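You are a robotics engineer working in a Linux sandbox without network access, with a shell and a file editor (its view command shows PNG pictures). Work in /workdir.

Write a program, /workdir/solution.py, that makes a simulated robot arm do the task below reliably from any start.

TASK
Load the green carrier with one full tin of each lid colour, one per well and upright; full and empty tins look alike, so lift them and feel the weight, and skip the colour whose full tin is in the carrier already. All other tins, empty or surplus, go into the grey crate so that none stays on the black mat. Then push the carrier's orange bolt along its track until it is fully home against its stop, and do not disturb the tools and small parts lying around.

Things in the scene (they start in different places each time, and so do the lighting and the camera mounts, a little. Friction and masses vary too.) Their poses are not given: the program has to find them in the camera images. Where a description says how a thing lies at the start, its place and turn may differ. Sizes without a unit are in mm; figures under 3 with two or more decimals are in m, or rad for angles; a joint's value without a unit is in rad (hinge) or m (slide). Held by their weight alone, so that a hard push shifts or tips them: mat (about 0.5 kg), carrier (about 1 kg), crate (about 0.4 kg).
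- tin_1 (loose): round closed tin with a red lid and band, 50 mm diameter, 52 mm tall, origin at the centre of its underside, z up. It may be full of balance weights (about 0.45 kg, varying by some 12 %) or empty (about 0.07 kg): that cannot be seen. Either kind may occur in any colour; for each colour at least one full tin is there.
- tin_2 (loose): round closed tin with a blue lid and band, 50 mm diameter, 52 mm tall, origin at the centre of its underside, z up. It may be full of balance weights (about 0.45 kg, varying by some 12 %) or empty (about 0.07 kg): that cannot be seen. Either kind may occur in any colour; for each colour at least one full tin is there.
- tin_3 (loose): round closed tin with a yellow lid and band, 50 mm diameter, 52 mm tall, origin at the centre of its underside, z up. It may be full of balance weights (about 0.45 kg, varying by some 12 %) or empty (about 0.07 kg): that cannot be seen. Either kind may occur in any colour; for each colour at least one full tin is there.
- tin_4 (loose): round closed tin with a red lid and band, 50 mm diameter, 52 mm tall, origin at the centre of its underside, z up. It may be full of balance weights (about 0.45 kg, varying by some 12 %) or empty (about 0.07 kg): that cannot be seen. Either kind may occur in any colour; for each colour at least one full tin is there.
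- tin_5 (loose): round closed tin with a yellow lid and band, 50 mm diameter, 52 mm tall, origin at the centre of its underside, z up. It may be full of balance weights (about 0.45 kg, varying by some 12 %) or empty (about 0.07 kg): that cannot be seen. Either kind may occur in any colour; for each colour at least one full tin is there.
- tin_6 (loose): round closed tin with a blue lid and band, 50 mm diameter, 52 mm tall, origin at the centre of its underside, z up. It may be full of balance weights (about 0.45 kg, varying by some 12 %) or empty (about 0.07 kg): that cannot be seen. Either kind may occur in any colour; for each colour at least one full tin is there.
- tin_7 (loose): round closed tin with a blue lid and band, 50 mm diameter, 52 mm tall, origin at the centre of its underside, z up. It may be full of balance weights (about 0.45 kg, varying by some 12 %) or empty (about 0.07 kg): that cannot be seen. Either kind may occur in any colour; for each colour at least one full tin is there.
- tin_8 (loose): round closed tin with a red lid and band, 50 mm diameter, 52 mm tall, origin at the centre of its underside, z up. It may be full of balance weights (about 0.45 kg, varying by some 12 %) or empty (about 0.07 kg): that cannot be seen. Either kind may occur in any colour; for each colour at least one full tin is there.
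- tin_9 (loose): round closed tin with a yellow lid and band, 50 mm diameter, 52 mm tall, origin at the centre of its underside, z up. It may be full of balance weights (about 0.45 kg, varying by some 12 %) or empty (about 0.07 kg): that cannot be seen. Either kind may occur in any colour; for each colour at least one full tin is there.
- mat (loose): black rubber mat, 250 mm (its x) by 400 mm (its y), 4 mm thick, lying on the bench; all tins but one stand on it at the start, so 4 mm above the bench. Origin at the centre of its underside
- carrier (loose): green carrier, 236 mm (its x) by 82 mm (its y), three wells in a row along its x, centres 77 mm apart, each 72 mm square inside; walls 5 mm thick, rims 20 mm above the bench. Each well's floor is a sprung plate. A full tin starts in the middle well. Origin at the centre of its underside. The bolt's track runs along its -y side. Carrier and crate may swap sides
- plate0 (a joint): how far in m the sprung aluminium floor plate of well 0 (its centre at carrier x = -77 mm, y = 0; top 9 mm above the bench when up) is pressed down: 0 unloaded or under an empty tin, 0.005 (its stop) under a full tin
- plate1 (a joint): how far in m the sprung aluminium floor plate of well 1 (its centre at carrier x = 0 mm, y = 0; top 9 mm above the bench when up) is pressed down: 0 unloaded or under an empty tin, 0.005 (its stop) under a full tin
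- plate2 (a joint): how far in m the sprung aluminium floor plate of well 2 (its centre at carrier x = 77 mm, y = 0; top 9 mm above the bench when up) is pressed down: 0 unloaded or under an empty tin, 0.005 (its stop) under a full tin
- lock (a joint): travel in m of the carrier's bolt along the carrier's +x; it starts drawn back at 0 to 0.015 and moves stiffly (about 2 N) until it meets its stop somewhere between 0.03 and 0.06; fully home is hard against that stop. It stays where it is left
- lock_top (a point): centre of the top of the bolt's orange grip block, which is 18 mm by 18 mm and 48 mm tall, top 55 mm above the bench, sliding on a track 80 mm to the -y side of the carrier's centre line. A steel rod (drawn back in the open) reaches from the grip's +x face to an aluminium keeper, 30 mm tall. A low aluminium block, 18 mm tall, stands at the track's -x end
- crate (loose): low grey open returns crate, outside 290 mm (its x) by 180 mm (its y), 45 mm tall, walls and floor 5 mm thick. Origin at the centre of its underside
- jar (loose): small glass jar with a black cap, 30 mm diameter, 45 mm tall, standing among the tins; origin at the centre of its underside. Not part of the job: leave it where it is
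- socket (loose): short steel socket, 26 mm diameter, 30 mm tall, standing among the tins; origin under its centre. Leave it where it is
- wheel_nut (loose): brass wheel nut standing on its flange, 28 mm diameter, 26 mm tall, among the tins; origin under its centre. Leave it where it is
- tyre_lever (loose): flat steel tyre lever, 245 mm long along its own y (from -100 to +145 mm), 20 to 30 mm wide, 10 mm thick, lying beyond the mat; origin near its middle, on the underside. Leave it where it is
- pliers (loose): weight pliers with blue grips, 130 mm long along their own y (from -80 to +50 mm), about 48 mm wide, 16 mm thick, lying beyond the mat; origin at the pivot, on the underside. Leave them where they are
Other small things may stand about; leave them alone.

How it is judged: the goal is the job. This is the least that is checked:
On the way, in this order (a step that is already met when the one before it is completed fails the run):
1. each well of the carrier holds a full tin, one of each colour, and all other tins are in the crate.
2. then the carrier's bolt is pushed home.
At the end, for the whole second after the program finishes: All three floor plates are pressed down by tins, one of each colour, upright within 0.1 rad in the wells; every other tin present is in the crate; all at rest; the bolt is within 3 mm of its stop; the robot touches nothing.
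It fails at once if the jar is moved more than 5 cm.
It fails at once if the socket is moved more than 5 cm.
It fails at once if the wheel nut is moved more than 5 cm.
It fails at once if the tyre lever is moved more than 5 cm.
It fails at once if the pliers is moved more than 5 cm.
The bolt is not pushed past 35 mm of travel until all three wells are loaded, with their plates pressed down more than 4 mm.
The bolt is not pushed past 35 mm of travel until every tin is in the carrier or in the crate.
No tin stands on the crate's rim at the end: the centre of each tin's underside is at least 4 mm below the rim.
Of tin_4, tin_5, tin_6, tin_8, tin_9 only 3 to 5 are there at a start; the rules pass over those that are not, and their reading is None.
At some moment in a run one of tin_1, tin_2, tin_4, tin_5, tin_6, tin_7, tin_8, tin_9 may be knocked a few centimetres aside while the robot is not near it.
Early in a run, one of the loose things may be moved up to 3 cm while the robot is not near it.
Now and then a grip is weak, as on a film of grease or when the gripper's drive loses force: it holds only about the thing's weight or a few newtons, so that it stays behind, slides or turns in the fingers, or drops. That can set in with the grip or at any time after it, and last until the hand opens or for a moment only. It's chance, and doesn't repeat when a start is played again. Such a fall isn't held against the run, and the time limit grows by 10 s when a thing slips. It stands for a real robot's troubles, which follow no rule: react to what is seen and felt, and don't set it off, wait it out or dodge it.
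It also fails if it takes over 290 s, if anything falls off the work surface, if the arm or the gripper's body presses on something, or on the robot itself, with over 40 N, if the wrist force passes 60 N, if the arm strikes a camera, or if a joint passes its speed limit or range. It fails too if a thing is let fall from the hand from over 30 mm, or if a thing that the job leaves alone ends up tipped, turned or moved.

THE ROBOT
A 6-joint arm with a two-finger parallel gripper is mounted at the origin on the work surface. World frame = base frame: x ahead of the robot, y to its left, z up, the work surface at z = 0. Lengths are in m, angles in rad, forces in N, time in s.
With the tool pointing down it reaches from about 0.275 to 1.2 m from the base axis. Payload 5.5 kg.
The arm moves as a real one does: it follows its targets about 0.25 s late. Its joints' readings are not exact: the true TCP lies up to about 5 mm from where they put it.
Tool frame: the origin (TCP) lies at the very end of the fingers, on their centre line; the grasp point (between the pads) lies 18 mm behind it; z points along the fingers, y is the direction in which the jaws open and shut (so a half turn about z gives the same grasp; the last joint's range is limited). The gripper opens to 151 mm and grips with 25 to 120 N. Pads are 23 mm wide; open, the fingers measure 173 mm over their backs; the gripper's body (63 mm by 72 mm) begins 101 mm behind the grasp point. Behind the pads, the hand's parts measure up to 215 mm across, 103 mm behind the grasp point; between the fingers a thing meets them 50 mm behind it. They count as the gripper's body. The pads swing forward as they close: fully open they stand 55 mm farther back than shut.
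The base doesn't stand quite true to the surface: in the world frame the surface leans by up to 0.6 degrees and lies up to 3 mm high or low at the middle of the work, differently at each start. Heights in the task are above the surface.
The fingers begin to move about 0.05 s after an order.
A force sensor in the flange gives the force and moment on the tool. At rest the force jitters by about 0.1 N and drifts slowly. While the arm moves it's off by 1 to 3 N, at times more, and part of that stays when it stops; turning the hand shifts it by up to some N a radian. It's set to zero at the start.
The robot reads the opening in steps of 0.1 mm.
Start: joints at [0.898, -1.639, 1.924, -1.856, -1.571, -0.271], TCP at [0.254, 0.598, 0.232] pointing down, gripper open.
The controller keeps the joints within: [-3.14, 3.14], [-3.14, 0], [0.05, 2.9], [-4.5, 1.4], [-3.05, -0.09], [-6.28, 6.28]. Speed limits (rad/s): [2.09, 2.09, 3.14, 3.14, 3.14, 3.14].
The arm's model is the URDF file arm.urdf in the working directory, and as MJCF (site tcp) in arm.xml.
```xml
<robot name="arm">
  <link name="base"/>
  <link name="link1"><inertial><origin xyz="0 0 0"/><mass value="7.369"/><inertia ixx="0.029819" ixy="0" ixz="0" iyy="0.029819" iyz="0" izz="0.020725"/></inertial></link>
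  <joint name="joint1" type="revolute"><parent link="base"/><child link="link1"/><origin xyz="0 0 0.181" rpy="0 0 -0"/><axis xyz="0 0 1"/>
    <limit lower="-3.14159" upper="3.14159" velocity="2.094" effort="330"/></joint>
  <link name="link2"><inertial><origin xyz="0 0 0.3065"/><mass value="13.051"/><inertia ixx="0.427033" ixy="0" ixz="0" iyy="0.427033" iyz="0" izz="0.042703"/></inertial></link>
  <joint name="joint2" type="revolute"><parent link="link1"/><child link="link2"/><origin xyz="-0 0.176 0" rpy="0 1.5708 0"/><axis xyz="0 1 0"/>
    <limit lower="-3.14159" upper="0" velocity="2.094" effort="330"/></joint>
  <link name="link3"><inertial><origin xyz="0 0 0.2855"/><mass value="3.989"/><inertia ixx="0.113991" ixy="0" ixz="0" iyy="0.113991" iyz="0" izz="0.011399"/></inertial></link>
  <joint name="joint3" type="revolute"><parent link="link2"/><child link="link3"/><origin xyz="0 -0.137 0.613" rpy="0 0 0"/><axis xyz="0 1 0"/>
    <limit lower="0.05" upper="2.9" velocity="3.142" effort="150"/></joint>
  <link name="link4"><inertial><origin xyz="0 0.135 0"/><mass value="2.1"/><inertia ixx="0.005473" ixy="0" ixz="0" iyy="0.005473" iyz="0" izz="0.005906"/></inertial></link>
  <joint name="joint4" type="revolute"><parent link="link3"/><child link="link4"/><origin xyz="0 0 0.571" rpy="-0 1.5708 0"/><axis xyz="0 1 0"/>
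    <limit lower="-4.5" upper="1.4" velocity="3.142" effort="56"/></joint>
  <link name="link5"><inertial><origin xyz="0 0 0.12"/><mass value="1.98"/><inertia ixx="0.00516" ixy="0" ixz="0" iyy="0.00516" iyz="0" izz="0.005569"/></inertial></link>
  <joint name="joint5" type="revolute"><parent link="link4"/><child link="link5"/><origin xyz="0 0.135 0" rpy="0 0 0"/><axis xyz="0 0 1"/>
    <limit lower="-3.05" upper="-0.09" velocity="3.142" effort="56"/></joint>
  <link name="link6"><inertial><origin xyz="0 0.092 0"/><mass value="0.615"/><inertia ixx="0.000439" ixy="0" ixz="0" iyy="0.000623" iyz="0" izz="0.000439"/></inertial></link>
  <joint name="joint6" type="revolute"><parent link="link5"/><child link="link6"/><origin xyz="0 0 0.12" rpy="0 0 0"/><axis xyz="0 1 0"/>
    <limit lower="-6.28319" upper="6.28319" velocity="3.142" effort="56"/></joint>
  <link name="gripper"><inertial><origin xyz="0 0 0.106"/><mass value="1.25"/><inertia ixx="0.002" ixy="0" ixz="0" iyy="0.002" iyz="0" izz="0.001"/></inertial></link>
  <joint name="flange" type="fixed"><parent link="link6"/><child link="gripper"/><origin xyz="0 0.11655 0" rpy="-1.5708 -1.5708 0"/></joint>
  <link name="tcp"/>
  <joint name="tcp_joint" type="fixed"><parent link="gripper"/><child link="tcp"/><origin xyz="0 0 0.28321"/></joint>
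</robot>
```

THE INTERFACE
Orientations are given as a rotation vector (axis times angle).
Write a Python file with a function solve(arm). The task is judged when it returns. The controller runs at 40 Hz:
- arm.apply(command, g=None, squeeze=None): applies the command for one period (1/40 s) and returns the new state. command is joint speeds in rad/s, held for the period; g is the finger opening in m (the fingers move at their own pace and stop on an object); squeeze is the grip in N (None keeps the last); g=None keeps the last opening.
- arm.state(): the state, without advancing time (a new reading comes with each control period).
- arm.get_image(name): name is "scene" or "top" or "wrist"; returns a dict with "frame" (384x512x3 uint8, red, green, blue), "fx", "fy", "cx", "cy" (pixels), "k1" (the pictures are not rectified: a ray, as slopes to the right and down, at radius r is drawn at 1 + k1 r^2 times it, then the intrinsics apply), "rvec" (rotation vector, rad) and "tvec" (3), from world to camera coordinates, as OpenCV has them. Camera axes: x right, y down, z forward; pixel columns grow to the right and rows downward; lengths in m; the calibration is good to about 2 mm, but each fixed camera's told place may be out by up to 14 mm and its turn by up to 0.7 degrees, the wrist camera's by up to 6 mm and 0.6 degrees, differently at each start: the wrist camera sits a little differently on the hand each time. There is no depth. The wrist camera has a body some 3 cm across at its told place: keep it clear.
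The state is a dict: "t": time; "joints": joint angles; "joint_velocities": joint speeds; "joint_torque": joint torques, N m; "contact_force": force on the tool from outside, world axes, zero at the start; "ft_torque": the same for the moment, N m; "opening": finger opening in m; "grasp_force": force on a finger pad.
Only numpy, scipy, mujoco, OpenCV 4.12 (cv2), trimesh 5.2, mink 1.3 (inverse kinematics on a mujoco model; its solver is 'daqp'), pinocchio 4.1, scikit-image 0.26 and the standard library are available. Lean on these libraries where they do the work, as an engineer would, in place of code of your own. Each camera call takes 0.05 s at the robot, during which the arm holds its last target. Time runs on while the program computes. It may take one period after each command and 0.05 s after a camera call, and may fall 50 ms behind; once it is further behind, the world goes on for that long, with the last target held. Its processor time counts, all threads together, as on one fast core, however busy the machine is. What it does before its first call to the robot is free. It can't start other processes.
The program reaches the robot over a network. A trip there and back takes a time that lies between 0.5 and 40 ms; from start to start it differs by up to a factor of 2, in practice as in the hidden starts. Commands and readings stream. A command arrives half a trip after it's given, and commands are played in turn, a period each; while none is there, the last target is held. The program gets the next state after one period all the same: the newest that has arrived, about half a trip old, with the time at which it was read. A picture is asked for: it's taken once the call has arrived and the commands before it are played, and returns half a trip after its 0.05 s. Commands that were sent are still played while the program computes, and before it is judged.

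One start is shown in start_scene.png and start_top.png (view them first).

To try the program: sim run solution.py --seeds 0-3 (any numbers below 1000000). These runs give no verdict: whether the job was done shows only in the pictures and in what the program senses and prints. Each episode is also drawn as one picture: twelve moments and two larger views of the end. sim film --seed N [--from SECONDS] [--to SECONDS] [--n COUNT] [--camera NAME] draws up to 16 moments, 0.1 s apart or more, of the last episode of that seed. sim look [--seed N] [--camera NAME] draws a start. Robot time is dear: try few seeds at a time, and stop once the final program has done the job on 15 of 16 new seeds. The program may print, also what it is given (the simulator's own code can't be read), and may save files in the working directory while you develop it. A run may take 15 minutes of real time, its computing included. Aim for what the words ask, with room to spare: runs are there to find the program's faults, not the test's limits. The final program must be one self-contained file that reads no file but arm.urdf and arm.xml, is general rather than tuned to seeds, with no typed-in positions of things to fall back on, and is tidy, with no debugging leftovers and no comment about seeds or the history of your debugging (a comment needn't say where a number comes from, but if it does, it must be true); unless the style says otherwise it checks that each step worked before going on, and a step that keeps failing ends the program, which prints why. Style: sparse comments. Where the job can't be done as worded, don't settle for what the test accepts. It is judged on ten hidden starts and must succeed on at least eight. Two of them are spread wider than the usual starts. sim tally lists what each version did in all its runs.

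View /workdir/start_scene.png

View /workdir/start_top.png

```bash
cd /workdir; ls -la; cat arm.xml; sim --help; nproc; python -V
```

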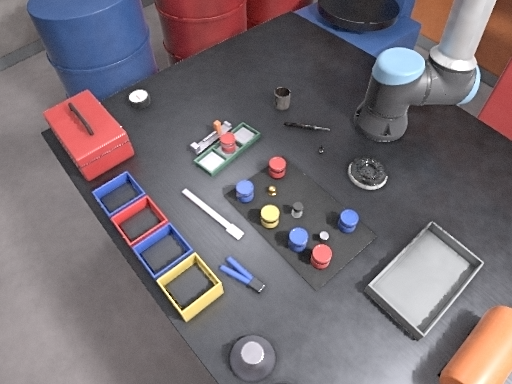

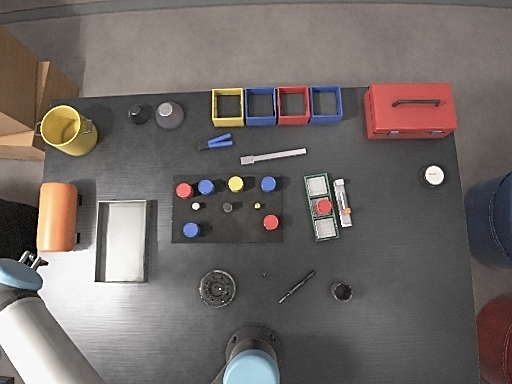

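```text
total 588
drwxr-xr-x  3 agent agent   4096 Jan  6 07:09 .
drwxr-xr-x 23 root  root    4096 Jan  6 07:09 ..
-rw-r--r--  1 agent agent   2863 Jan  1  1970 arm.urdf
-rw-r--r--  1 agent agent   1917 Jan  1  1970 arm.xml
drwxr-xr-x  2 agent agent   4096 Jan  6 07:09 pics
-rw-r--r--  1 agent agent 295640 Jan  1  1970 start_scene.png
-rw-r--r--  1 agent agent 279265 Jan  1  1970 start_top.png
<mujoco model="arm">
  <compiler angle="radian" eulerseq="XYZ"/>
  <worldbody>
    <body name="link1" pos="0 0 0.181" euler="0 0 -0">
      <joint name="joint1" axis="0 0 1" range="-3.14159 3.14159" armature="7.42"/>
      <inertial pos="0 0 0" mass="7.369" fullinertia="0.029819 0.029819 0.020725 0 0 0"/>
      <body name="link2" pos="-0 0.176 0" euler="0 1.5708 0">
        <joint name="joint2" axis="0 1 0" range="-3.14159 0" armature="7.43"/>
        <inertial pos="0 0 0.3065" mass="13.051" fullinertia="0.427033 0.427033 0.042703 0 0 0"/>
        <body name="link3" pos="0 -0.137 0.613" euler="0 0 0">
          <joint name="joint3" axis="0 1 0" range="0.05 2.9" armature="2.79"/>
          <inertial pos="0 0 0.2855" mass="3.989" fullinertia="0.113991 0.113991 0.011399 0 0 0"/>
          <body name="link4" pos="0 0 0.571" euler="-0 1.5708 0">
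            <joint name="joint4" axis="0 1 0" range="-4.5 1.4" armature="0.85"/>
            <inertial pos="0 0.135 0" mass="2.1" fullinertia="0.005473 0.005473 0.005906 0 0 0"/>
            <body name="link5" pos="0 0.135 0" euler="0 0 0">
              <joint name="joint5" axis="0 0 1" range="-3.05 -0.09" armature="0.842"/>
              <inertial pos="0 0 0.12" mass="1.98" fullinertia="0.00516 0.00516 0.005569 0 0 0"/>
              <body name="link6" pos="0 0 0.12" euler="0 0 0">
                <joint name="joint6" axis="0 1 0" range="-6.28319 6.28319" armature="0.833"/>
                <inertial pos="0 0.092 0" mass="0.615" fullinertia="0.000439 0.000623 0.000439 0 0 0"/>
                <body name="gripper" pos="0 0.11655 0" euler="-1.5708 -1.5708 0">
                  <inertial pos="0 0 0.106" mass="1.25" diaginertia="0.002 0.002 0.001"/>
                  <site name="tcp" pos="0 0 0.28321"/>
                </body>
              </body>
            </body>
          </body>
        </body>
      </body>
    </body>
  </worldbody>
</mujoco>usage: sim [-h] {run,look,film,tally} ...

positional arguments:
  {run,look,film,tally}

options:
  -h, --help            show this help message and exit
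4
Python 3.13.15
```

```bash
cd /workdir; sim run --help; sim look --help; sim film --help; sim tally --help; ls pics; sim look --seed 1; sim look --seed 2 --camera wrist; ls pics
```

```text
usage: sim run [-h] [--seeds SEEDS] [--film] program

positional arguments:
  program

options:
  -h, --help     show this help message and exit
  --seeds SEEDS
  --film
usage: sim look [-h] [--seed SEED] [--camera CAMERA]

options:
  -h, --help       show this help message and exit
  --seed SEED
  --camera CAMERA
usage: sim film [-h] [--seed SEED] [--from START] [--to STOP] [--n N]
                [--camera CAMERA]

options:
  -h, --help       show this help message and exit
  --seed SEED
  --from START
  --to STOP
  --n N
  --camera CAMERA
usage: sim tally [-h] [program]

positional arguments:
  program

options:
  -h, --help  show this help message and exit
picture: /workdir/pics/look_1.png
picture: /workdir/pics/look_2.png
look_1.png
look_2.png
```

```bash
cd /workdir; for s in 3 4 5 6 7 8 9 10 11 12 13 14; do sim look --seed $s --camera top; done; python -c "
import cv2
for s in [1,2,3]: print(cv2.imread(f'pics/look_{s}.png').shape)"
```

View /workdir/pics/look_1.png

View /workdir/pics/look_2.png

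```text
picture: /workdir/pics/look_3.png
picture: /workdir/pics/look_4.png
picture: /workdir/pics/look_5.png
picture: /workdir/pics/look_6.png
picture: /workdir/pics/look_7.png
picture: /workdir/pics/look_8.png
picture: /workdir/pics/look_9.png
picture: /workdir/pics/look_10.png
picture: /workdir/pics/look_11.png
picture: /workdir/pics/look_12.png
picture: /workdir/pics/look_13.png
picture: /workdir/pics/look_14.png
(384, 512, 3)
(384, 512, 3)
(384, 512, 3)
```

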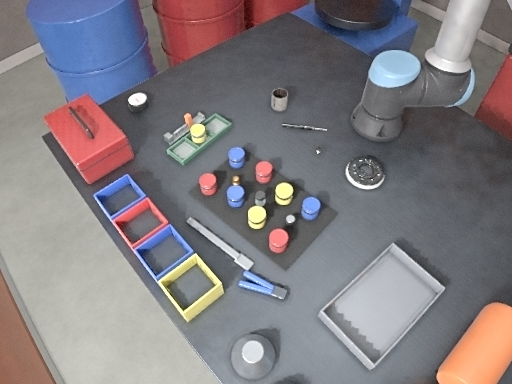

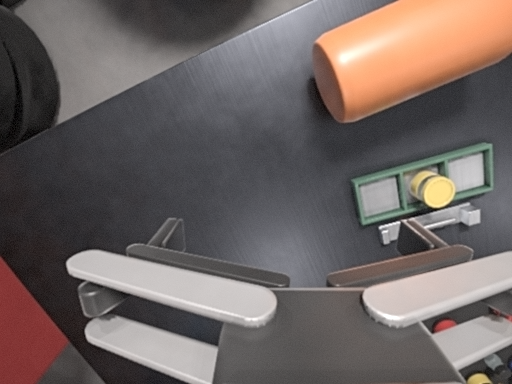

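```bash
cd /workdir; python -c "
import cv2,numpy as np
ims=[cv2.imread(f'pics/look_{s}.png') for s in range(3,15)]
cv2.imwrite('pics/m.png',np.vstack([np.hstack(ims[i:i+3]) for i in range(0,12,3)]))"
```

View /workdir/pics/m.png

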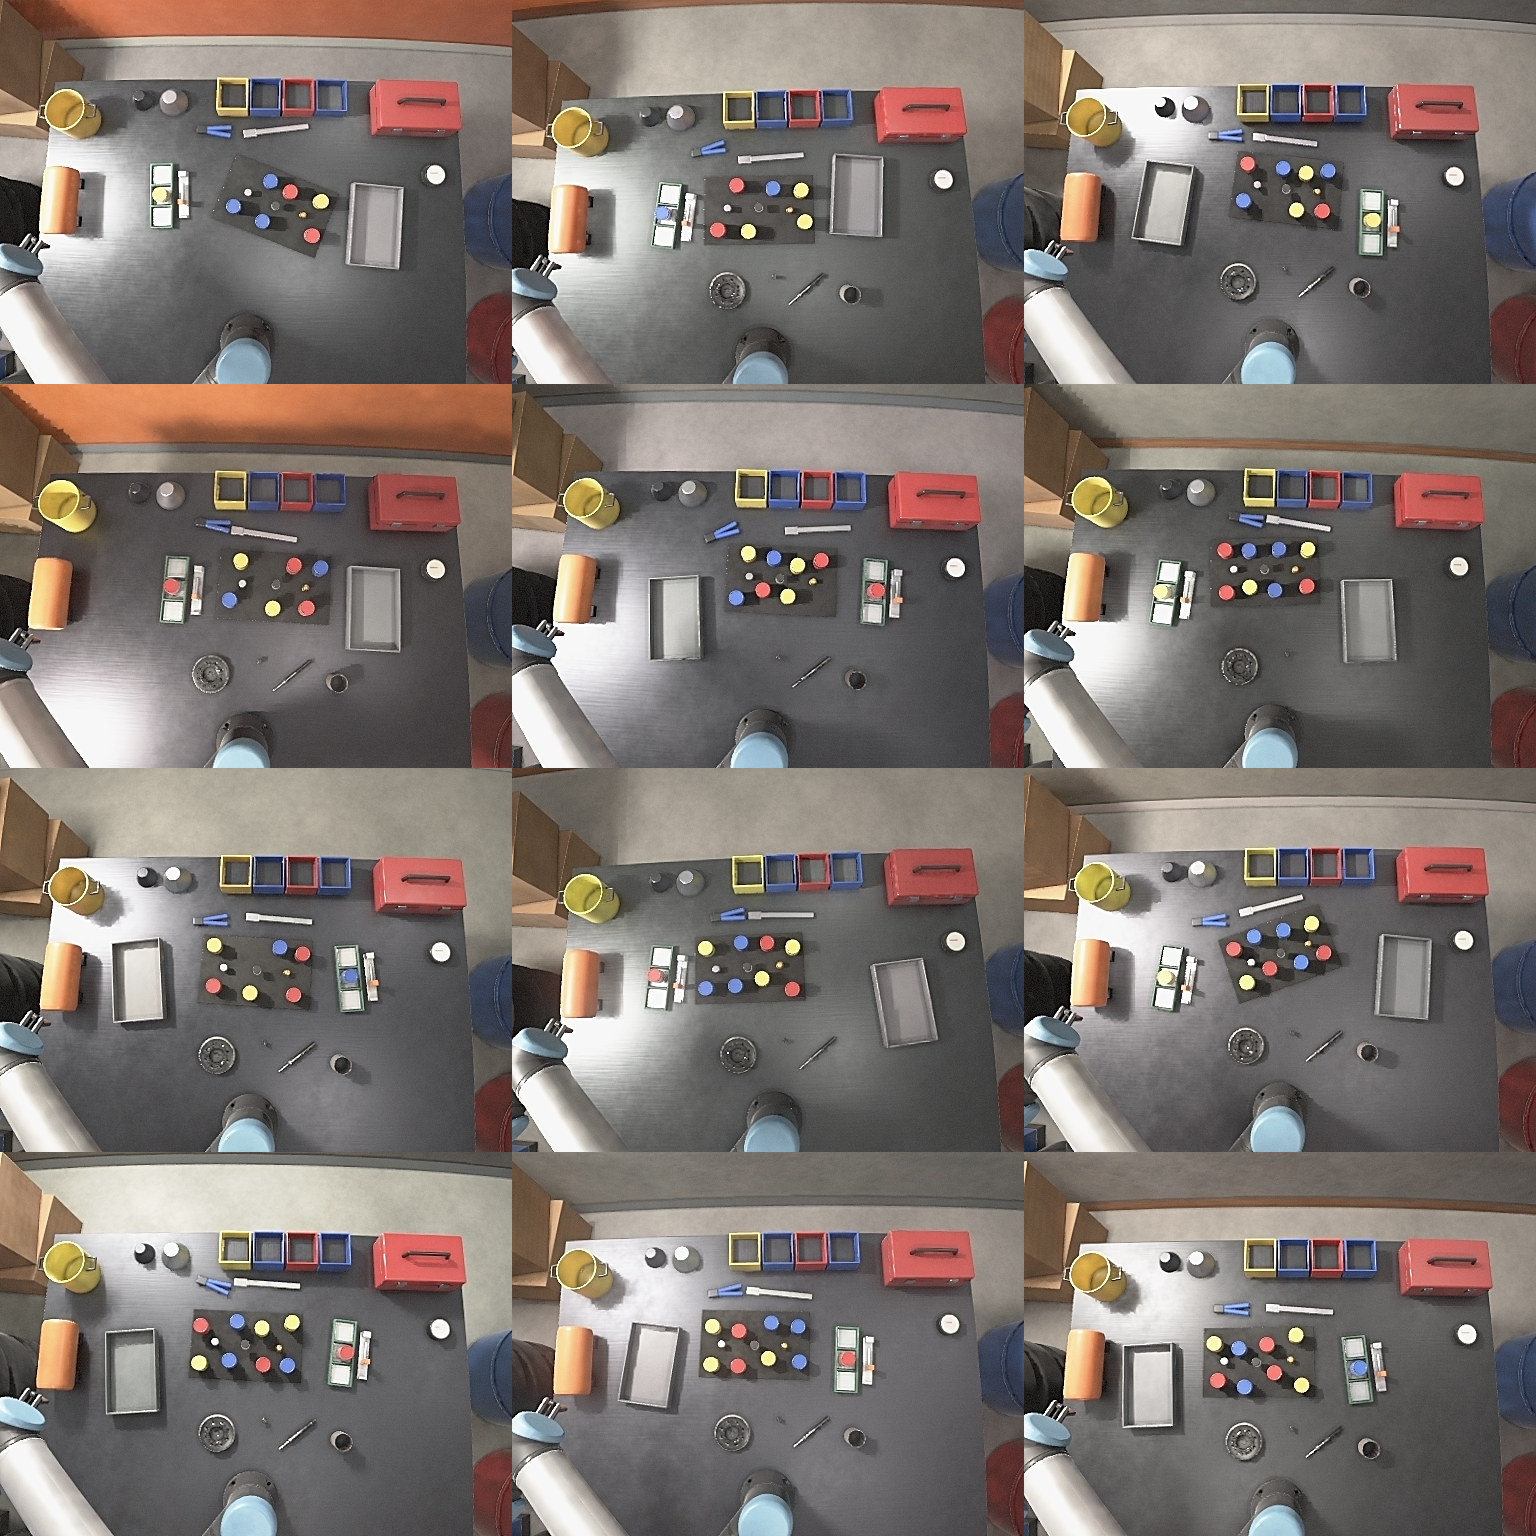

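```bash
mkdir -p /workdir/dev /workdir/data; cd /workdir; cat > dev/p0.py <<'E'
import numpy as np, pickle, mujoco, cv2
from scipy.spatial.transform import Rotation as Ro
m=mujoco.MjModel.from_xml_path('arm.xml'); d=mujoco.MjData(m)
def fk(q):
    d.qpos[:]=q; mujoco.mj_kinematics(m,d); return d.site_xpos[0].copy(), d.site_xmat[0].reshape(3,3).copy()
def solve(arm):
    np.set_printoptions(precision=4,suppress=True)
    s=arm.state(); print(s)
    p,R=fk(s['joints']); print(p,R)
    out={}
    for n in ['top','scene','wrist']:
        im=arm.get_image(n); out[n]=im
        Rc=Ro.from_rotvec(im['rvec']).as_matrix(); c=-Rc.T@np.array(im['tvec'])
        print(n,{k:v for k,v in im.items() if k!='frame'},c,Rc)
    print('cam in tool',R.T@(c-p),R.T@Rc.T)
    pickle.dump(out,open('data/p0.pkl','wb'))
E
sim run dev/p0.py --seeds 0
```

```text
seed 0: ran (1.45 s)
  peaks (forces smoothed over 0.04 s; joint_speed as a share of its limit): {'wrist_N': 0.03, 'joint_speed': 0.0}
  printed:
    {'t': 0.0, 'joints': array([ 0.898 , -1.6387,  1.9242, -1.8563, -1.5708, -0.271 ]), 'joint_velocities': array([ 0.0012, -0.0005, -0.0022, -0.0007, -0.0016, -0.0003]), 'joint_torque': array([  0.0048, -40.6605, -47.1789,  -4.5666,  -0.0187,   0.0081]), 'contact_force': array([0., 0., 0.]), 'ft_torque': array([-0.    , -0.0006,  0.0004]), 'grasp_force': 0.0, 'opening': 0.1508}
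    [0.2542 0.5982 0.232 ] [[ 0.3911  0.9204  0.    ]
     [ 0.9204 -0.3911 -0.    ]
     [-0.      0.     -1.    ]]
    top {'fx': 334.3409953100085, 'fy': 334.3409953100085, 'cx': 259.5982859873649, 'cy': 189.63028068339835, 'k1': -0.0881467157443, 'rvec': array([ 2.1396, -2.1294,  0.1659]), 'tvec': array([-0.0366,  0.5568,  1.1347])} [ 0.3675 -0.0416  1.2092] [[ 0.0053 -1.     -0.0058]
     [-0.987  -0.0043 -0.1606]
     [ 0.1606  0.0065 -0.987 ]]
    scene {'fx': 366.8932355249078, 'fy': 366.8932355249078, 'cx': 254.9429233962994, 'cy': 191.30080433795217, 'k1': -0.11531927496807946, 'rvec': array([ 1.0381,  2.576 , -0.8198]), 'tvec': array([ 0.4083, -0.2426,  1.3537])} [0.992  0.4117 0.951 ] [[-0.7168  0.6971  0.0166]
     [ 0.5593  0.589  -0.5834]
     [-0.4164 -0.4089 -0.812 ]]
    wrist {'fx': 266.79706208650776, 'fy': 266.79706208650776, 'cx': 259.81833370798387, 'cy': 189.97647795291303, 'k1': -0.03532540434570124, 'rvec': array([-2.7771,  0.5654,  0.0903]), 'tvec': array([0.0209, 0.5569, 0.6577])} [0.2675 0.6819 0.4546] [[ 0.9204 -0.3911 -0.0009]
     [-0.3719 -0.8758  0.3076]
     [-0.121  -0.2828 -0.9515]]
    cam in tool [ 0.0822 -0.0205 -0.2226] [[-0.     -0.9515 -0.3076]
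     [ 1.      0.0002 -0.0008]
     [ 0.0009 -0.3076  0.9515]]
1 run
```

```bash
cd /workdir; cat > dev/p1.py <<'E'
import numpy as np, pickle, mujoco, cv2, time
from scipy.spatial.transform import Rotation as Ro, Slerp
m=mujoco.MjModel.from_xml_path('arm.xml'); d=mujoco.MjData(m)
def fk(q):
    d.qpos[:]=q; mujoco.mj_kinematics(m,d); return d.site_xpos[0].copy(), d.site_xmat[0].reshape(3,3).copy()
J=np.zeros((6,6))
def ik(q,p,R):
    q=q.copy()
    for i in range(20):
        p0,R0=fk(q); e=np.r_[p-p0,cv2.Rodrigues(R@R0.T)[0].ravel()]
        if np.abs(e).max()<1e-5: break
        mujoco.mj_comPos(m,d); mujoco.mj_jacSite(m,d,J[:3],J[3:],0)
        q+=np.linalg.solve(J,e)
    return q
def rot(yaw,tilt=0):
    return (Ro.from_euler('z',yaw)*Ro.from_euler('y',tilt)*Ro.from_euler('x',np.pi)).as_matrix()
def solve(arm):
    s=arm.state(); log=[]; shots=[]
    S=dict(q=s['joints'].copy()); p,R=fk(S['q']); S['x']=np.r_[p,np.arctan2(R[1,0],R[0,0]),0]
    def step(q,g=None):
        s=arm.apply((q-S['q'])*40,g); S['q']=q; log.append(dict(s,qc=q))
    def move(x,T,g=None):
        x=np.array(x); x0=S['x']; n=int(T*40)
        for i in range(1,n+1):
            u=i/n; u=u**3*(10-15*u+6*u*u); y=x0+(x-x0)*u
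            step(ik(S['q'],y[:3],rot(*y[3:])),g)
        S['x']=x
    def wait(T,g=None):
        for i in range(int(T*40)): step(S['q'],g)
    def shot(n='wrist'):
        im=arm.get_image(n); shots.append(dict(im,name=n,state=arm.state(),x=S['x']))
    shot('top');shot('scene');shot()
    move([.6,0,.17,np.pi/2,0],2.5);wait(.8);shot();shot('top');shot('scene')
    move([.6,0,.17,0,0],1.5);wait(.8);shot()
    wait(1,.075);shot()
    move([.6,0,.17,-np.pi/2,0],1.5);wait(.8);shot()
    wait(1,.05);shot()
    move([.6,0,.17,-np.pi,0],1.5);wait(.8);shot();shot('scene')
    wait(1,0);shot();shot('scene')
    move([.6,0,.11,-np.pi,0],1.,.15);wait(.8);shot()
    move([.6,0,.125,-np.pi,0],1.,.15);wait(1.5)
    move([.6,0,.20,-np.pi,0],1.,.15);wait(1.5)
    move([.6,0,.17,-np.pi,.3],1.,.15);wait(.8);shot()
    move([.58,-.4,.17,-np.pi/2,0],2);wait(.8);shot()
    move([.58,-.4,.17,0,0],1.5);wait(.8);shot()
    move([.58,.4,.17,0,0],2.5);wait(.8);shot()
    move([.58,.4,.17,np.pi/2,0],1.5);wait(.8);shot()
    pickle.dump((log,shots),open('data/p1_%d.pkl'%(shots[0]['fx']*100),'wb'))
E
sim run dev/p1.py --seeds 5-6; ls data pics
```

```text
seed 5: ran (34.83 s)
  peaks (forces smoothed over 0.04 s; joint_speed as a share of its limit): {'wrist_N': 1.3, 'joint_speed': 0.57}
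seed 6: ran (34.83 s)
  peaks (forces smoothed over 0.04 s; joint_speed as a share of its limit): {'wrist_N': 1.29, 'joint_speed': 0.57}
seed 5 drawn, picture: /workdir/pics/film_3_5.png
seed 6 drawn, picture: /workdir/pics/film_3_6.png
2 run
data:
p0.pkl
p1_33434.pkl

pics:
film_3_5.png
film_3_6.png
look_1.png
look_10.png
look_11.png
look_12.png
look_13.png
look_14.png
look_2.png
look_3.png
look_4.png
look_5.png
look_6.png
look_7.png
look_8.png
look_9.png
m.png
```

```bash
cd /workdir; cat > dev/a1.py <<'E'
import pickle,numpy as np,cv2,sys
sys.path.insert(0,'dev')
from p1 import *
np.set_printoptions(precision=4,suppress=True,linewidth=160)
log,shots=pickle.load(open('data/p1_33434.pkl','rb'))
W=[s for s in shots if s['name']=='wrist']
for s in W:
    p,R=fk(s['state']['joints']);Rc=Ro.from_rotvec(s['rvec']).as_matrix(); c=-Rc.T@s['tvec']
    print(s['x'],p-s['x'][:3],R.T@(c-p),Ro.from_matrix(R.T@Rc.T).as_rotvec(),s['state']['contact_force'],s['state']['opening'])
ims=[s['frame'][...,::-1] for s in W[1:]]
cv2.imwrite('pics/m.png',np.vstack([np.hstack(ims[i:i+3]) for i in range(0,12,3)]))
try:
  import matplotlib; print('mpl')
except Exception as e: print(e)
for l in log[::8]:
    print('%.2f'%l['t'],(fk(l['joints'])[0]-fk(l['qc'])[0])*1000,l['contact_force'].round(2),l['joint_torque'][1:3].round(1),l['opening'])
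E
python dev/a1.py
```

View /workdir/pics/m.png

```text
[0.2542 0.5982 0.232  1.169  0.    ] [-0. -0. -0.] [ 0.0822 -0.0205 -0.2226] [-0.2447 -0.246   1.5567] [-0.014   0.1662  0.1328] 0.1508
[0.6    0.     0.17   1.5708 0.    ] [-0.  0.  0.] [ 0.0822 -0.0205 -0.2226] [-0.2447 -0.246   1.5567] [-1.1873  0.4561  0.0322] 0.1508
[0.6  0.   0.17 0.   0.  ] [-0.  0. -0.] [ 0.0822 -0.0205 -0.2226] [-0.2447 -0.246   1.5566] [ 1.6298 -2.6681  0.3201] 0.1508
[0.6  0.   0.17 0.   0.  ] [0. 0. 0.] [ 0.0822 -0.0205 -0.2226] [-0.2447 -0.246   1.5567] [ 1.4214 -2.5785  0.323 ] 0.07501
[ 0.6     0.      0.17   -1.5708  0.    ] [-0.  0. -0.] [ 0.0822 -0.0205 -0.2226] [-0.2447 -0.246   1.5566] [-1.3808 -5.8632  0.0778] 0.07501
[ 0.6     0.      0.17   -1.5708  0.    ] [ 0.  0. -0.] [ 0.0822 -0.0205 -0.2226] [-0.2447 -0.246   1.5567] [-1.4731 -5.9915  0.2254] 0.05005
[ 0.6     0.      0.17   -3.1416  0.    ] [-0.  0. -0.] [ 0.0822 -0.0205 -0.2226] [-0.2447 -0.246   1.5566] [-4.7918 -3.1918  0.2133] 0.05005
[ 0.6     0.      0.17   -3.1416  0.    ] [ 0. -0. -0.] [ 0.0822 -0.0205 -0.2226] [-0.2447 -0.246   1.5567] [-4.6154 -3.1218  0.1692] 0.0
[ 0.6     0.      0.11   -3.1416  0.    ] [-0.  0.  0.] [ 0.0822 -0.0205 -0.2226] [-0.2447 -0.246   1.5567] [-4.2357 -2.7606  0.6194] 0.15002
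[ 0.6     0.      0.17   -3.1416  0.3   ] [-0.  0.  0.] [ 0.0822 -0.0205 -0.2226] [-0.2447 -0.246   1.5567] [-4.2397 -2.6691 -0.6687] 0.15002
[ 0.58   -0.4     0.17   -1.5708  0.    ] [ 0.  0. -0.] [ 0.0822 -0.0205 -0.2226] [-0.2447 -0.2461  1.5568] [-1.3473 -5.6168  0.5595] 0.15002
[ 0.58 -0.4   0.17  0.    0.  ] [ 0.  0. -0.] [ 0.0822 -0.0205 -0.2226] [-0.2447 -0.246   1.5568] [ 1.7891 -2.5864  0.2898] 0.15002
[0.58 0.4  0.17 0.   0.  ] [ 0. -0. -0.] [ 0.0822 -0.0204 -0.2226] [-0.2447 -0.246   1.5567] [ 1.8419 -3.1031  0.1781] 0.15002
[0.58   0.4    0.17   1.5708 0.    ] [-0.  0. -0.] [ 0.0822 -0.0205 -0.2226] [-0.2447 -0.246   1.5568] [-1.3296  0.1967 -0.2024] 0.15002
No module named 'matplotlib'
0.18 [-0.0013  0.0013 -0.0021] [-0.03  0.16  0.07] [-40.1 -47.3] 0.1508
0.38 [-2.0165  3.5109  0.3665] [ 0.03  0.38 -0.08] [-40.9 -47. ] 0.1508
0.58 [-10.0479  17.4459   1.8165] [0.15 0.96 0.54] [-42.  -46.2] 0.1508
0.78 [-22.64    39.6278   4.1415] [-2.43  0.27  1.92] [-40.8 -46.1] 0.1508
0.98 [-36.0482  64.4175   6.9599] [-2.14  1.86  0.1 ] [-35.9 -46.1] 0.1508
1.18 [-47.1213  86.2765   9.463 ] [-0.25  1.86  1.97] [-27.9 -46.9] 0.1508
1.38 [-53.9134 101.2652  11.0241] [ 0.13 -0.67 -0.75] [-18.9 -47.8] 0.1508
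1.58 [-55.7082 107.0271  11.3064] [-0.7  -1.37  1.51] [-13.1 -48.5] 0.1508
1.78 [-52.4507 102.4029  10.5095] [-1.28  2.49 -0.03] [-13.8 -48.3] 0.1508
1.98 [-44.5764  87.5364   8.997 ] [-1.19  0.22 -0.89] [-19.5 -47.4] 0.1508
2.18 [-33.1575  64.7834   6.8096] [ 0.34 -0.18 -2.47] [-27.4 -46.1] 0.1508
2.38 [-20.1348  38.9006   4.1666] [-1.66  0.38 -0.73] [-33.6 -45.2] 0.1508
2.58 [-8.5717 16.4433  1.7587] [-0.76 -0.77  0.7 ] [-36.1 -44.9] 0.1508
2.78 [-2.372   4.5527  0.4716] [-1.39 -0.82  0.08] [-34.9 -45.3] 0.1508
2.98 [-0.5792  1.106   0.1065] [-1.41  0.08  0.16] [-33.7 -45.7] 0.1508
3.18 [-0.1358  0.2601  0.0228] [-1.26  0.67  0.43] [-33.3 -45.8] 0.1508
3.38 [-0.0304  0.06    0.0053] [-1.1   0.34  0.02] [-33.2 -45.8] 0.1508
3.73 [-0.0041  0.0096  0.002 ] [-0.96  0.37  0.14] [-33.1 -45.8] 0.1508
3.93 [-0.0006  0.0041 -0.0004] [-0.68  0.71 -0.63] [-33.1 -45.8] 0.1508
4.13 [-0.0004  0.0033 -0.0005] [-1.21  0.5  -0.27] [-33.1 -45.8] 0.1508
4.33 [ 0.0008  0.0013 -0.001 ] [-0.21  1.11  0.85] [-33.1 -45.8] 0.1508
4.53 [-0.0004  0.0012 -0.0006] [-0.84 -0.31  0.07] [-33.1 -45.8] 0.1508
4.73 [ 0.0005  0.0007 -0.0001] [ 0.8  -0.58  0.77] [-33.1 -45.8] 0.1508
4.93 [ 0.0008 -0.0004  0.0005] [ 2.21 -1.6   0.58] [-33.1 -45.8] 0.1508
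5.13 [0.0007 0.0003 0.0006] [ 2.43 -2.73 -0.67] [-33.1 -45.8] 0.1508
5.33 [-0.0001  0.0013 -0.0005] [ 1.2  -2.38 -0.24] [-33.1 -45.8] 0.1508
5.53 [ 0.0002  0.001  -0.0008] [ 1.38 -2.36  0.54] [-33.1 -45.8] 0.1508
5.73 [0.0011 0.0011 0.0003] [ 1.46 -2.68  0.34] [-33.1 -45.8] 0.1508
5.98 [ 0.0003  0.0001 -0.0011] [ 1.72 -2.59  0.25] [-33.1 -45.8] 0.1508
6.18 [ 0.0002  0.0015 -0.0002] [ 1.48 -2.58  0.37] [-33.1 -45.8] 0.13077999999999998
6.38 [-0.0019  0.0006 -0.0022] [ 1.54 -2.52  0.31] [-33.1 -45.8] 0.09477
6.58 [-0.0023  0.0022 -0.0037] [ 1.59 -2.56  0.25] [-33.1 -45.8] 0.07501
6.78 [0.0014 0.0014 0.0007] [ 1.51 -2.42  0.29] [-33.2 -45.8] 0.07501
7.03 [-0.0001  0.0018 -0.0012] [ 1.66 -2.6   0.07] [-33.2 -45.8] 0.07501
7.23 [ 0.0005  0.001  -0.0003] [ 1.58 -2.7   0.25] [-33.1 -45.8] 0.07501
7.43 [-0.      0.0007 -0.0007] [ 2.18 -2.32  0.6 ] [-33.1 -45.8] 0.07501
7.63 [-0.     -0.0002 -0.0005] [ 2.13 -3.46 -0.71] [-33.1 -45.8] 0.07501
7.83 [ 0.0009  0.0013 -0.0006] [ 1.51 -4.24  0.08] [-33.1 -45.8] 0.07501
8.03 [ 0.0011 -0.0001  0.0013] [ 0.5  -5.86 -0.75] [-33.1 -45.8] 0.07501
8.23 [0.0012 0.0006 0.001 ] [ 0.67 -5.75 -0.62] [-33.1 -45.8] 0.07501
8.43 [-0.0003  0.0019 -0.0014] [-0.55 -5.03  0.17] [-33.1 -45.8] 0.07501
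8.63 [0.0013 0.0004 0.0002] [-1.54 -6.02  0.09] [-33.1 -45.8] 0.07501
8.83 [-0.0001  0.0012 -0.0004] [-1.45 -5.72  0.3 ] [-33.1 -45.8] 0.07501
9.03 [-0.0007  0.0009 -0.0004] [-1.57 -5.73  0.22] [-33.1 -45.7] 0.07501
9.23 [-0.0004  0.0009 -0.001 ] [-1.48 -5.87  0.05] [-33.1 -45.8] 0.07501
9.49 [0.0029 0.0001 0.0025] [-1.36 -5.87 -0.22] [-33.2 -45.8] 0.06473999999999999
9.69 [-0.0013  0.0017 -0.0029] [-1.44 -5.79  0.09] [-33.1 -45.8] 0.05005
9.89 [-0.0015  0.0026 -0.0015] [-1.53 -5.91  0.01] [-33.1 -45.8] 0.05005
10.09 [ 0.0001  0.0031 -0.0008] [-1.61 -5.89  0.16] [-33.1 -45.8] 0.05005
10.29 [ 0.0012  0.0018 -0.0007] [-1.31 -5.94 -0.04] [-33.1 -45.8] 0.05005
10.54 [ 0.0001  0.0008 -0.0013] [-1.33 -5.79  0.09] [-33.1 -45.8] 0.05005
10.74 [ 0.0003  0.0023 -0.0009] [-1.79 -5.98 -0.4 ] [-33.1 -45.8] 0.05005
10.94 [-0.0003  0.0015 -0.0007] [-2.69 -6.01  0.76] [-33.1 -45.8] 0.05005
11.14 [-0.0006  0.0022 -0.0019] [-1.18 -5.64  0.56] [-33.2 -45.8] 0.05005
11.34 [ 0.0006  0.0017 -0.0006] [-3.23 -4.72  0.32] [-33.1 -45.7] 0.05005
11.54 [-0.0001  0.0026 -0.0017] [-3.82 -3.5   1.26] [-33.1 -45.8] 0.05005
11.74 [-0.0004  0.0011  0.0002] [-4.05 -3.27  0.18] [-33.1 -45.8] 0.05005
11.94 [0.001  0.0006 0.0007] [-5.   -3.81  0.28] [-33.1 -45.8] 0.05005
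12.14 [ 0.0004  0.0016 -0.0014] [-4.81 -3.13  0.04] [-33.1 -45.8] 0.05005
12.34 [-0.0004  0.0031 -0.0012] [-4.43 -3.15  0.15] [-33.1 -45.8] 0.05005
12.54 [0.0008 0.0008 0.    ] [-4.81 -3.27  0.42] [-33.1 -45.8] 0.05005
12.84 [ 0.0004  0.001  -0.0002] [-4.88 -2.92  0.04] [-33.1 -45.8] 0.05005
13.04 [-0.0009  0.0016 -0.0003] [-4.75 -3.12 -0.08] [-33.1 -45.8] 0.023659999999999997
13.24 [-0.0001  0.0019 -0.0002] [-4.68 -3.05  0.09] [-33.1 -45.8] 0.0
13.44 [0.0005 0.0019 0.0008] [-4.7  -3.    0.16] [-33.1 -45.8] 0.0
13.64 [0.0018 0.0011 0.0014] [-4.55 -3.08  0.11] [-33.1 -45.8] 0.0
13.94 [ 0.001  -0.      0.0005] [-4.86 -3.02  0.23] [-33.1 -45.8] 0.0
14.14 [ 0.0368 -0.0075  4.3815] [-4.7  -3.09  0.55] [-32.1 -45. ] 0.02626
14.34 [ 0.1645 -0.0426 16.1535] [-4.37 -2.7   1.41] [-31. -44.] 0.05837
14.54 [ 0.2462 -0.0672 23.522 ] [-4.45 -2.9   1.  ] [-32.6 -44.3] 0.09034999999999999
14.74 [ 0.1707 -0.0507 18.6807] [-4.57 -3.27  0.54] [-36.  -45.2] 0.12219999999999999
14.94 [-0.0154 -0.      7.224 ] [-4.92 -2.73 -0.17] [-37.8 -45.2] 0.14833
15.14 [-0.0407  0.0102  1.8578] [-4.03 -2.74  0.37] [-36.6 -44.1] 0.15002
15.34 [-0.016   0.0034  0.4414] [-4.35 -3.11  0.42] [-36.  -43.6] 0.15002
15.54 [-0.0046  0.0021  0.0998] [-4.43 -2.96  0.45] [-35.8 -43.5] 0.15002
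15.80 [-0.0015  0.0023  0.0138] [-4.16 -2.95  0.36] [-35.8 -43.4] 0.15002
16.00 [-0.0097  0.0041 -1.0893] [-4.27 -3.02  0.29] [-36.1 -43.6] 0.15002
16.20 [-0.0416  0.0121 -4.0412] [-4.42 -3.45  0.26] [-36.3 -43.8] 0.15002
16.40 [-0.0181  0.0063 -5.8919] [-4.21 -3.22  0.14] [-35.8 -43.8] 0.15002
16.60 [ 0.0208 -0.0045 -4.6907] [-4.11 -3.05 -0.52] [-34.9 -43.6] 0.15002
16.80 [ 0.0421 -0.0076 -1.8186] [-4.49 -3.11 -0.11] [-34.5 -43.6] 0.15002
17.00 [ 0.0359 -0.0074 -0.4628] [-4.59 -3.18 -0.38] [-34.8 -43.9] 0.15002
17.20 [ 0.0064  0.001  -0.1127] [-4.44 -3.1  -0.37] [-35. -44.] 0.15002
17.40 [ 0.0019  0.0005 -0.026 ] [-4.49 -2.99 -0.37] [-35.  -44.1] 0.15002
17.60 [-0.0006  0.002  -0.0075] [-4.6  -3.08 -0.38] [-35.  -44.1] 0.15002
17.80 [ 0.0003  0.0028 -0.0022] [-4.26 -3.04 -0.35] [-35.  -44.1] 0.15002
18.00 [0.0014 0.001  0.0004] [-4.51 -2.99 -0.43] [-35.  -44.1] 0.15002
18.20 [ 0.0004  0.0005 -0.    ] [-4.58 -2.89 -0.46] [-35.  -44.1] 0.15002
18.40 [-0.0028  0.0024 -1.1862] [-4.39 -3.05 -0.32] [-35.3 -44.2] 0.15002
18.60 [ -0.1043   0.0268 -12.4728] [-3.88 -2.77 -1.11] [-37.5 -45.8] 0.15002
18.80 [ -0.0656   0.0137 -26.4787] [-4.58 -2.12  0.54] [-36.8 -46.5] 0.15002
19.00 [  0.2428  -0.0736 -28.4462] [-5.4  -3.3   0.42] [-33.1 -45.5] 0.15002
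19.20 [  0.3946  -0.1125 -16.1706] [-5.5  -2.77  0.35] [-30.1 -44.3] 0.15002
19.40 [ 0.2578 -0.0706 -4.7155] [-4.54 -3.07  0.19] [-30.5 -45.2] 0.15002
19.60 [ 0.0839 -0.0212 -1.1551] [-4.32 -3.19  0.49] [-31.6 -46.3] 0.15002
19.80 [ 0.0215 -0.0043 -0.2719] [-4.18 -2.96 -0.36] [-32.  -46.6] 0.15002
20.00 [ 0.0053  0.     -0.0628] [-4.26 -2.79  0.02] [-32.1 -46.7] 0.15002
20.20 [ 0.0014  0.0029 -0.0136] [-4.34 -3.04 -0.04] [-32.1 -46.7] 0.15002
20.40 [ 0.0002  0.0016 -0.0045] [-4.52 -2.91  0.05] [-32.1 -46.7] 0.15002
20.60 [ 0.0004  0.0006 -0.0007] [-4.49 -3.08  0.11] [-32.1 -46.7] 0.15002
20.80 [0.0003 0.0027 0.0049] [-4.33 -2.89  0.03] [-32.1 -46.7] 0.15002
21.00 [ 0.0556 -0.014   2.1898] [-4.56 -2.93  0.2 ] [-34.7 -44.9] 0.15002
21.20 [ 0.2246 -0.0649  7.9929] [-4.14 -3.17 -0.22] [-35.7 -42.7] 0.15002
21.40 [ 0.4491 -0.14   11.4641] [-3.87 -2.94  0.43] [-28.  -44.3] 0.15002
21.60 [ 0.4264 -0.1601  8.7702] [-4.15 -4.17 -0.35] [-17.8 -48.1] 0.15002
21.80 [ 0.0699 -0.0549  3.1379] [-4.11 -2.06 -0.68] [-13.2 -49.7] 0.15002
22.00 [-0.04   -0.0098  0.7569] [-4.34 -2.28 -1.08] [-14.4 -47.1] 0.15002
22.20 [-0.021  -0.0004  0.173 ] [-4.18 -2.51 -0.33] [-15.2 -45.8] 0.15002
22.40 [-0.0052  0.0003  0.0409] [-4.34 -2.56 -0.67] [-15.4 -45.6] 0.15002
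22.65 [-0.0011  0.0089  0.0046] [-4.07 -2.58 -0.65] [-15.5 -45.5] 0.15002
22.85 [ 0.2099  4.4338 -0.0056] [-4.1  -2.41 -0.77] [-14.9 -45.8] 0.15002
23.05 [ 1.0157 21.0951 -0.0652] [-4.75 -1.91 -0.38] [-13.3 -46.8] 0.15002
23.25 [ 2.4152 45.345  -0.2895] [-3.94 -1.89 -1.47] [-11.2 -47.9] 0.15002
23.45 [ 4.285  68.5269 -0.3946] [-5.2  -2.35 -1.11] [-13.1 -48.1] 0.15002
23.65 [ 6.0169 83.5011 -0.0955] [-2.72 -3.82  0.93] [-21.8 -46.6] 0.15002
23.85 [ 6.6552 86.2039  0.3811] [-4.98 -4.19  0.43] [-34.2 -44.5] 0.15002
24.05 [ 5.8866 75.8823  0.4846] [-0.79 -5.45 -1.61] [-44.3 -43.4] 0.15002
24.25 [ 4.2324 55.1187  0.2977] [-1.93 -6.83 -0.61] [-50.3 -43.5] 0.15002
24.45 [ 2.2787 30.0509  0.1564] [-3.21 -6.37 -0.77] [-53.1 -44. ] 0.15002
24.65 [ 0.7871 10.2521 -0.0065] [-1.79 -5.5   0.28] [-53.  -44.7] 0.15002
24.85 [ 0.1999  2.6209 -0.0173] [-1.62 -5.87 -0.14] [-51.6 -45.4] 0.15002
25.05 [ 0.0472  0.6239 -0.0075] [-1.27 -5.61  0.17] [-51.1 -45.6] 0.15002
25.25 [ 0.0128  0.145  -0.0014] [-1.33 -5.77  0.37] [-50.9 -45.6] 0.15002
25.50 [ 0.0034  0.0249 -0.0007] [-1.41 -5.64  0.52] [-50.9 -45.7] 0.15002
25.70 [ 0.0022  0.0065 -0.0015] [-1.5  -5.36  0.62] [-50.9 -45.7] 0.15002
25.90 [ 0.001   0.0027 -0.0005] [-1.26 -5.9   0.44] [-50.9 -45.6] 0.15002
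26.10 [0.0016 0.0009 0.0005] [-1.33 -6.57 -0.15] [-50.9 -45.7] 0.15002
26.30 [ 0.0007  0.0014 -0.0015] [-0.19 -5.23 -0.4 ] [-50.9 -45.7] 0.15002
26.50 [0.0022 0.0019 0.0006] [ 0.66 -4.35 -0.47] [-50.9 -45.7] 0.15002
26.70 [0.0019 0.0009 0.0025] [ 1.6  -3.03  0.73] [-50.9 -45.6] 0.15002
26.90 [ 0.0014  0.0005 -0.0005] [ 1.87 -3.19 -0.28] [-50.9 -45.7] 0.15002
27.10 [ 0.0009  0.0012 -0.0019] [ 1.58 -2.14  0.06] [-50.9 -45.6] 0.15002
27.30 [ 0.0011  0.0023 -0.0024] [ 1.82 -2.65  0.54] [-50.9 -45.7] 0.15002
27.50 [ 0.0008  0.0015 -0.0012] [ 1.98 -2.55  0.04] [-50.9 -45.6] 0.15002
27.70 [0.0011 0.001  0.0009] [ 1.87 -2.51  0.28] [-50.9 -45.6] 0.15002
27.95 [ 0.0073 -0.9013  0.0014] [ 1.99 -2.8   0.3 ] [-51.1 -45.5] 0.15002
28.15 [  0.0103 -12.2483  -0.006 ] [ 1.61 -3.27  0.76] [-53.3 -44.7] 0.15002
28.35 [  0.0891 -37.2813   0.0009] [ 3.44 -4.8   0.11] [-54.4 -43.9] 0.15002
28.55 [  0.6001 -69.5168   0.1384] [ 0.84 -3.93 -0.59] [-51.7 -43.9] 0.15002
28.75 [   1.8564 -101.0183    0.4174] [ 2.63 -3.04 -1.79] [-44.8 -44.7] 0.15002
28.95 [   3.778  -125.3365    0.5801] [-0.17 -1.64 -1.56] [-35.1 -45.9] 0.15002
29.15 [   5.7858 -138.4706    0.4751] [ 2.13 -2.49 -2.88] [-26.5 -46.9] 0.15002
29.35 [   6.8944 -138.5892    0.2145] [ 1.97 -1.76 -1.58] [-23.8 -47.6] 0.15002
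29.55 [   6.7712 -125.4771    0.3059] [ 3.42 -2.14 -0.05] [-28.2 -47. ] 0.15002
29.75 [   5.4773 -100.5378    0.5595] [ 2.79 -3.01  0.32] [-37.  -45.8] 0.15002
29.95 [  3.5421 -68.0371   0.5684] [ 2.41 -1.3  -1.12] [-45.5 -44.7] 0.15002
30.15 [  1.7178 -35.243    0.3348] [ 1.12 -2.08 -0.75] [-51.1 -44.3] 0.15002
30.35 [  0.5774 -11.7572   0.1138] [ 1.6  -2.79  0.29] [-52.6 -44.6] 0.15002
30.55 [ 0.1397 -2.9832  0.0169] [ 1.63 -3.28  0.31] [-51.5 -45.3] 0.15002
30.75 [ 0.0302 -0.7043  0.0009] [ 1.68 -2.93 -0.22] [-51.  -45.6] 0.15002
30.95 [ 0.0056 -0.1617 -0.0004] [ 1.73 -3.11 -0.05] [-50.9 -45.6] 0.15002
31.20 [ 0.002  -0.0327 -0.0004] [ 1.73 -3.02  0.12] [-50.9 -45.7] 0.15002
31.40 [-0.0001 -0.0088 -0.0008] [ 1.7  -2.85 -0.02] [-50.9 -45.7] 0.15002
31.60 [ 0.     -0.0006  0.0006] [ 0.85 -3.38 -0.78] [-50.9 -45.6] 0.15002
31.80 [0.0006 0.0011 0.0004] [ 0.33 -2.56  0.36] [-50.9 -45.6] 0.15002
32.00 [-0.0019  0.0021 -0.0013] [ 0.78 -0.98  0.7 ] [-50.8 -45.6] 0.15002
32.20 [-0.0007  0.001   0.0002] [-0.62 -0.13  0.4 ] [-50.9 -45.7] 0.15002
32.40 [-0.0006  0.0028  0.0001] [-0.06 -0.91  0.95] [-50.9 -45.6] 0.15002
32.60 [0.001  0.0018 0.0014] [-1.57  0.38  0.26] [-50.9 -45.7] 0.15002
32.80 [0.0006 0.0011 0.0002] [-0.71  0.64 -0.77] [-50.9 -45.7] 0.15002
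33.00 [0.0011 0.0016 0.0005] [-1.37  0.79  0.1 ] [-50.9 -45.6] 0.15002
33.20 [-0.0001  0.0022  0.0002] [-1.23  0.32 -0.08] [-50.9 -45.6] 0.15002
33.40 [ 0.0002  0.001  -0.    ] [-1.46  0.28  0.01] [-50.9 -45.6] 0.15002
```

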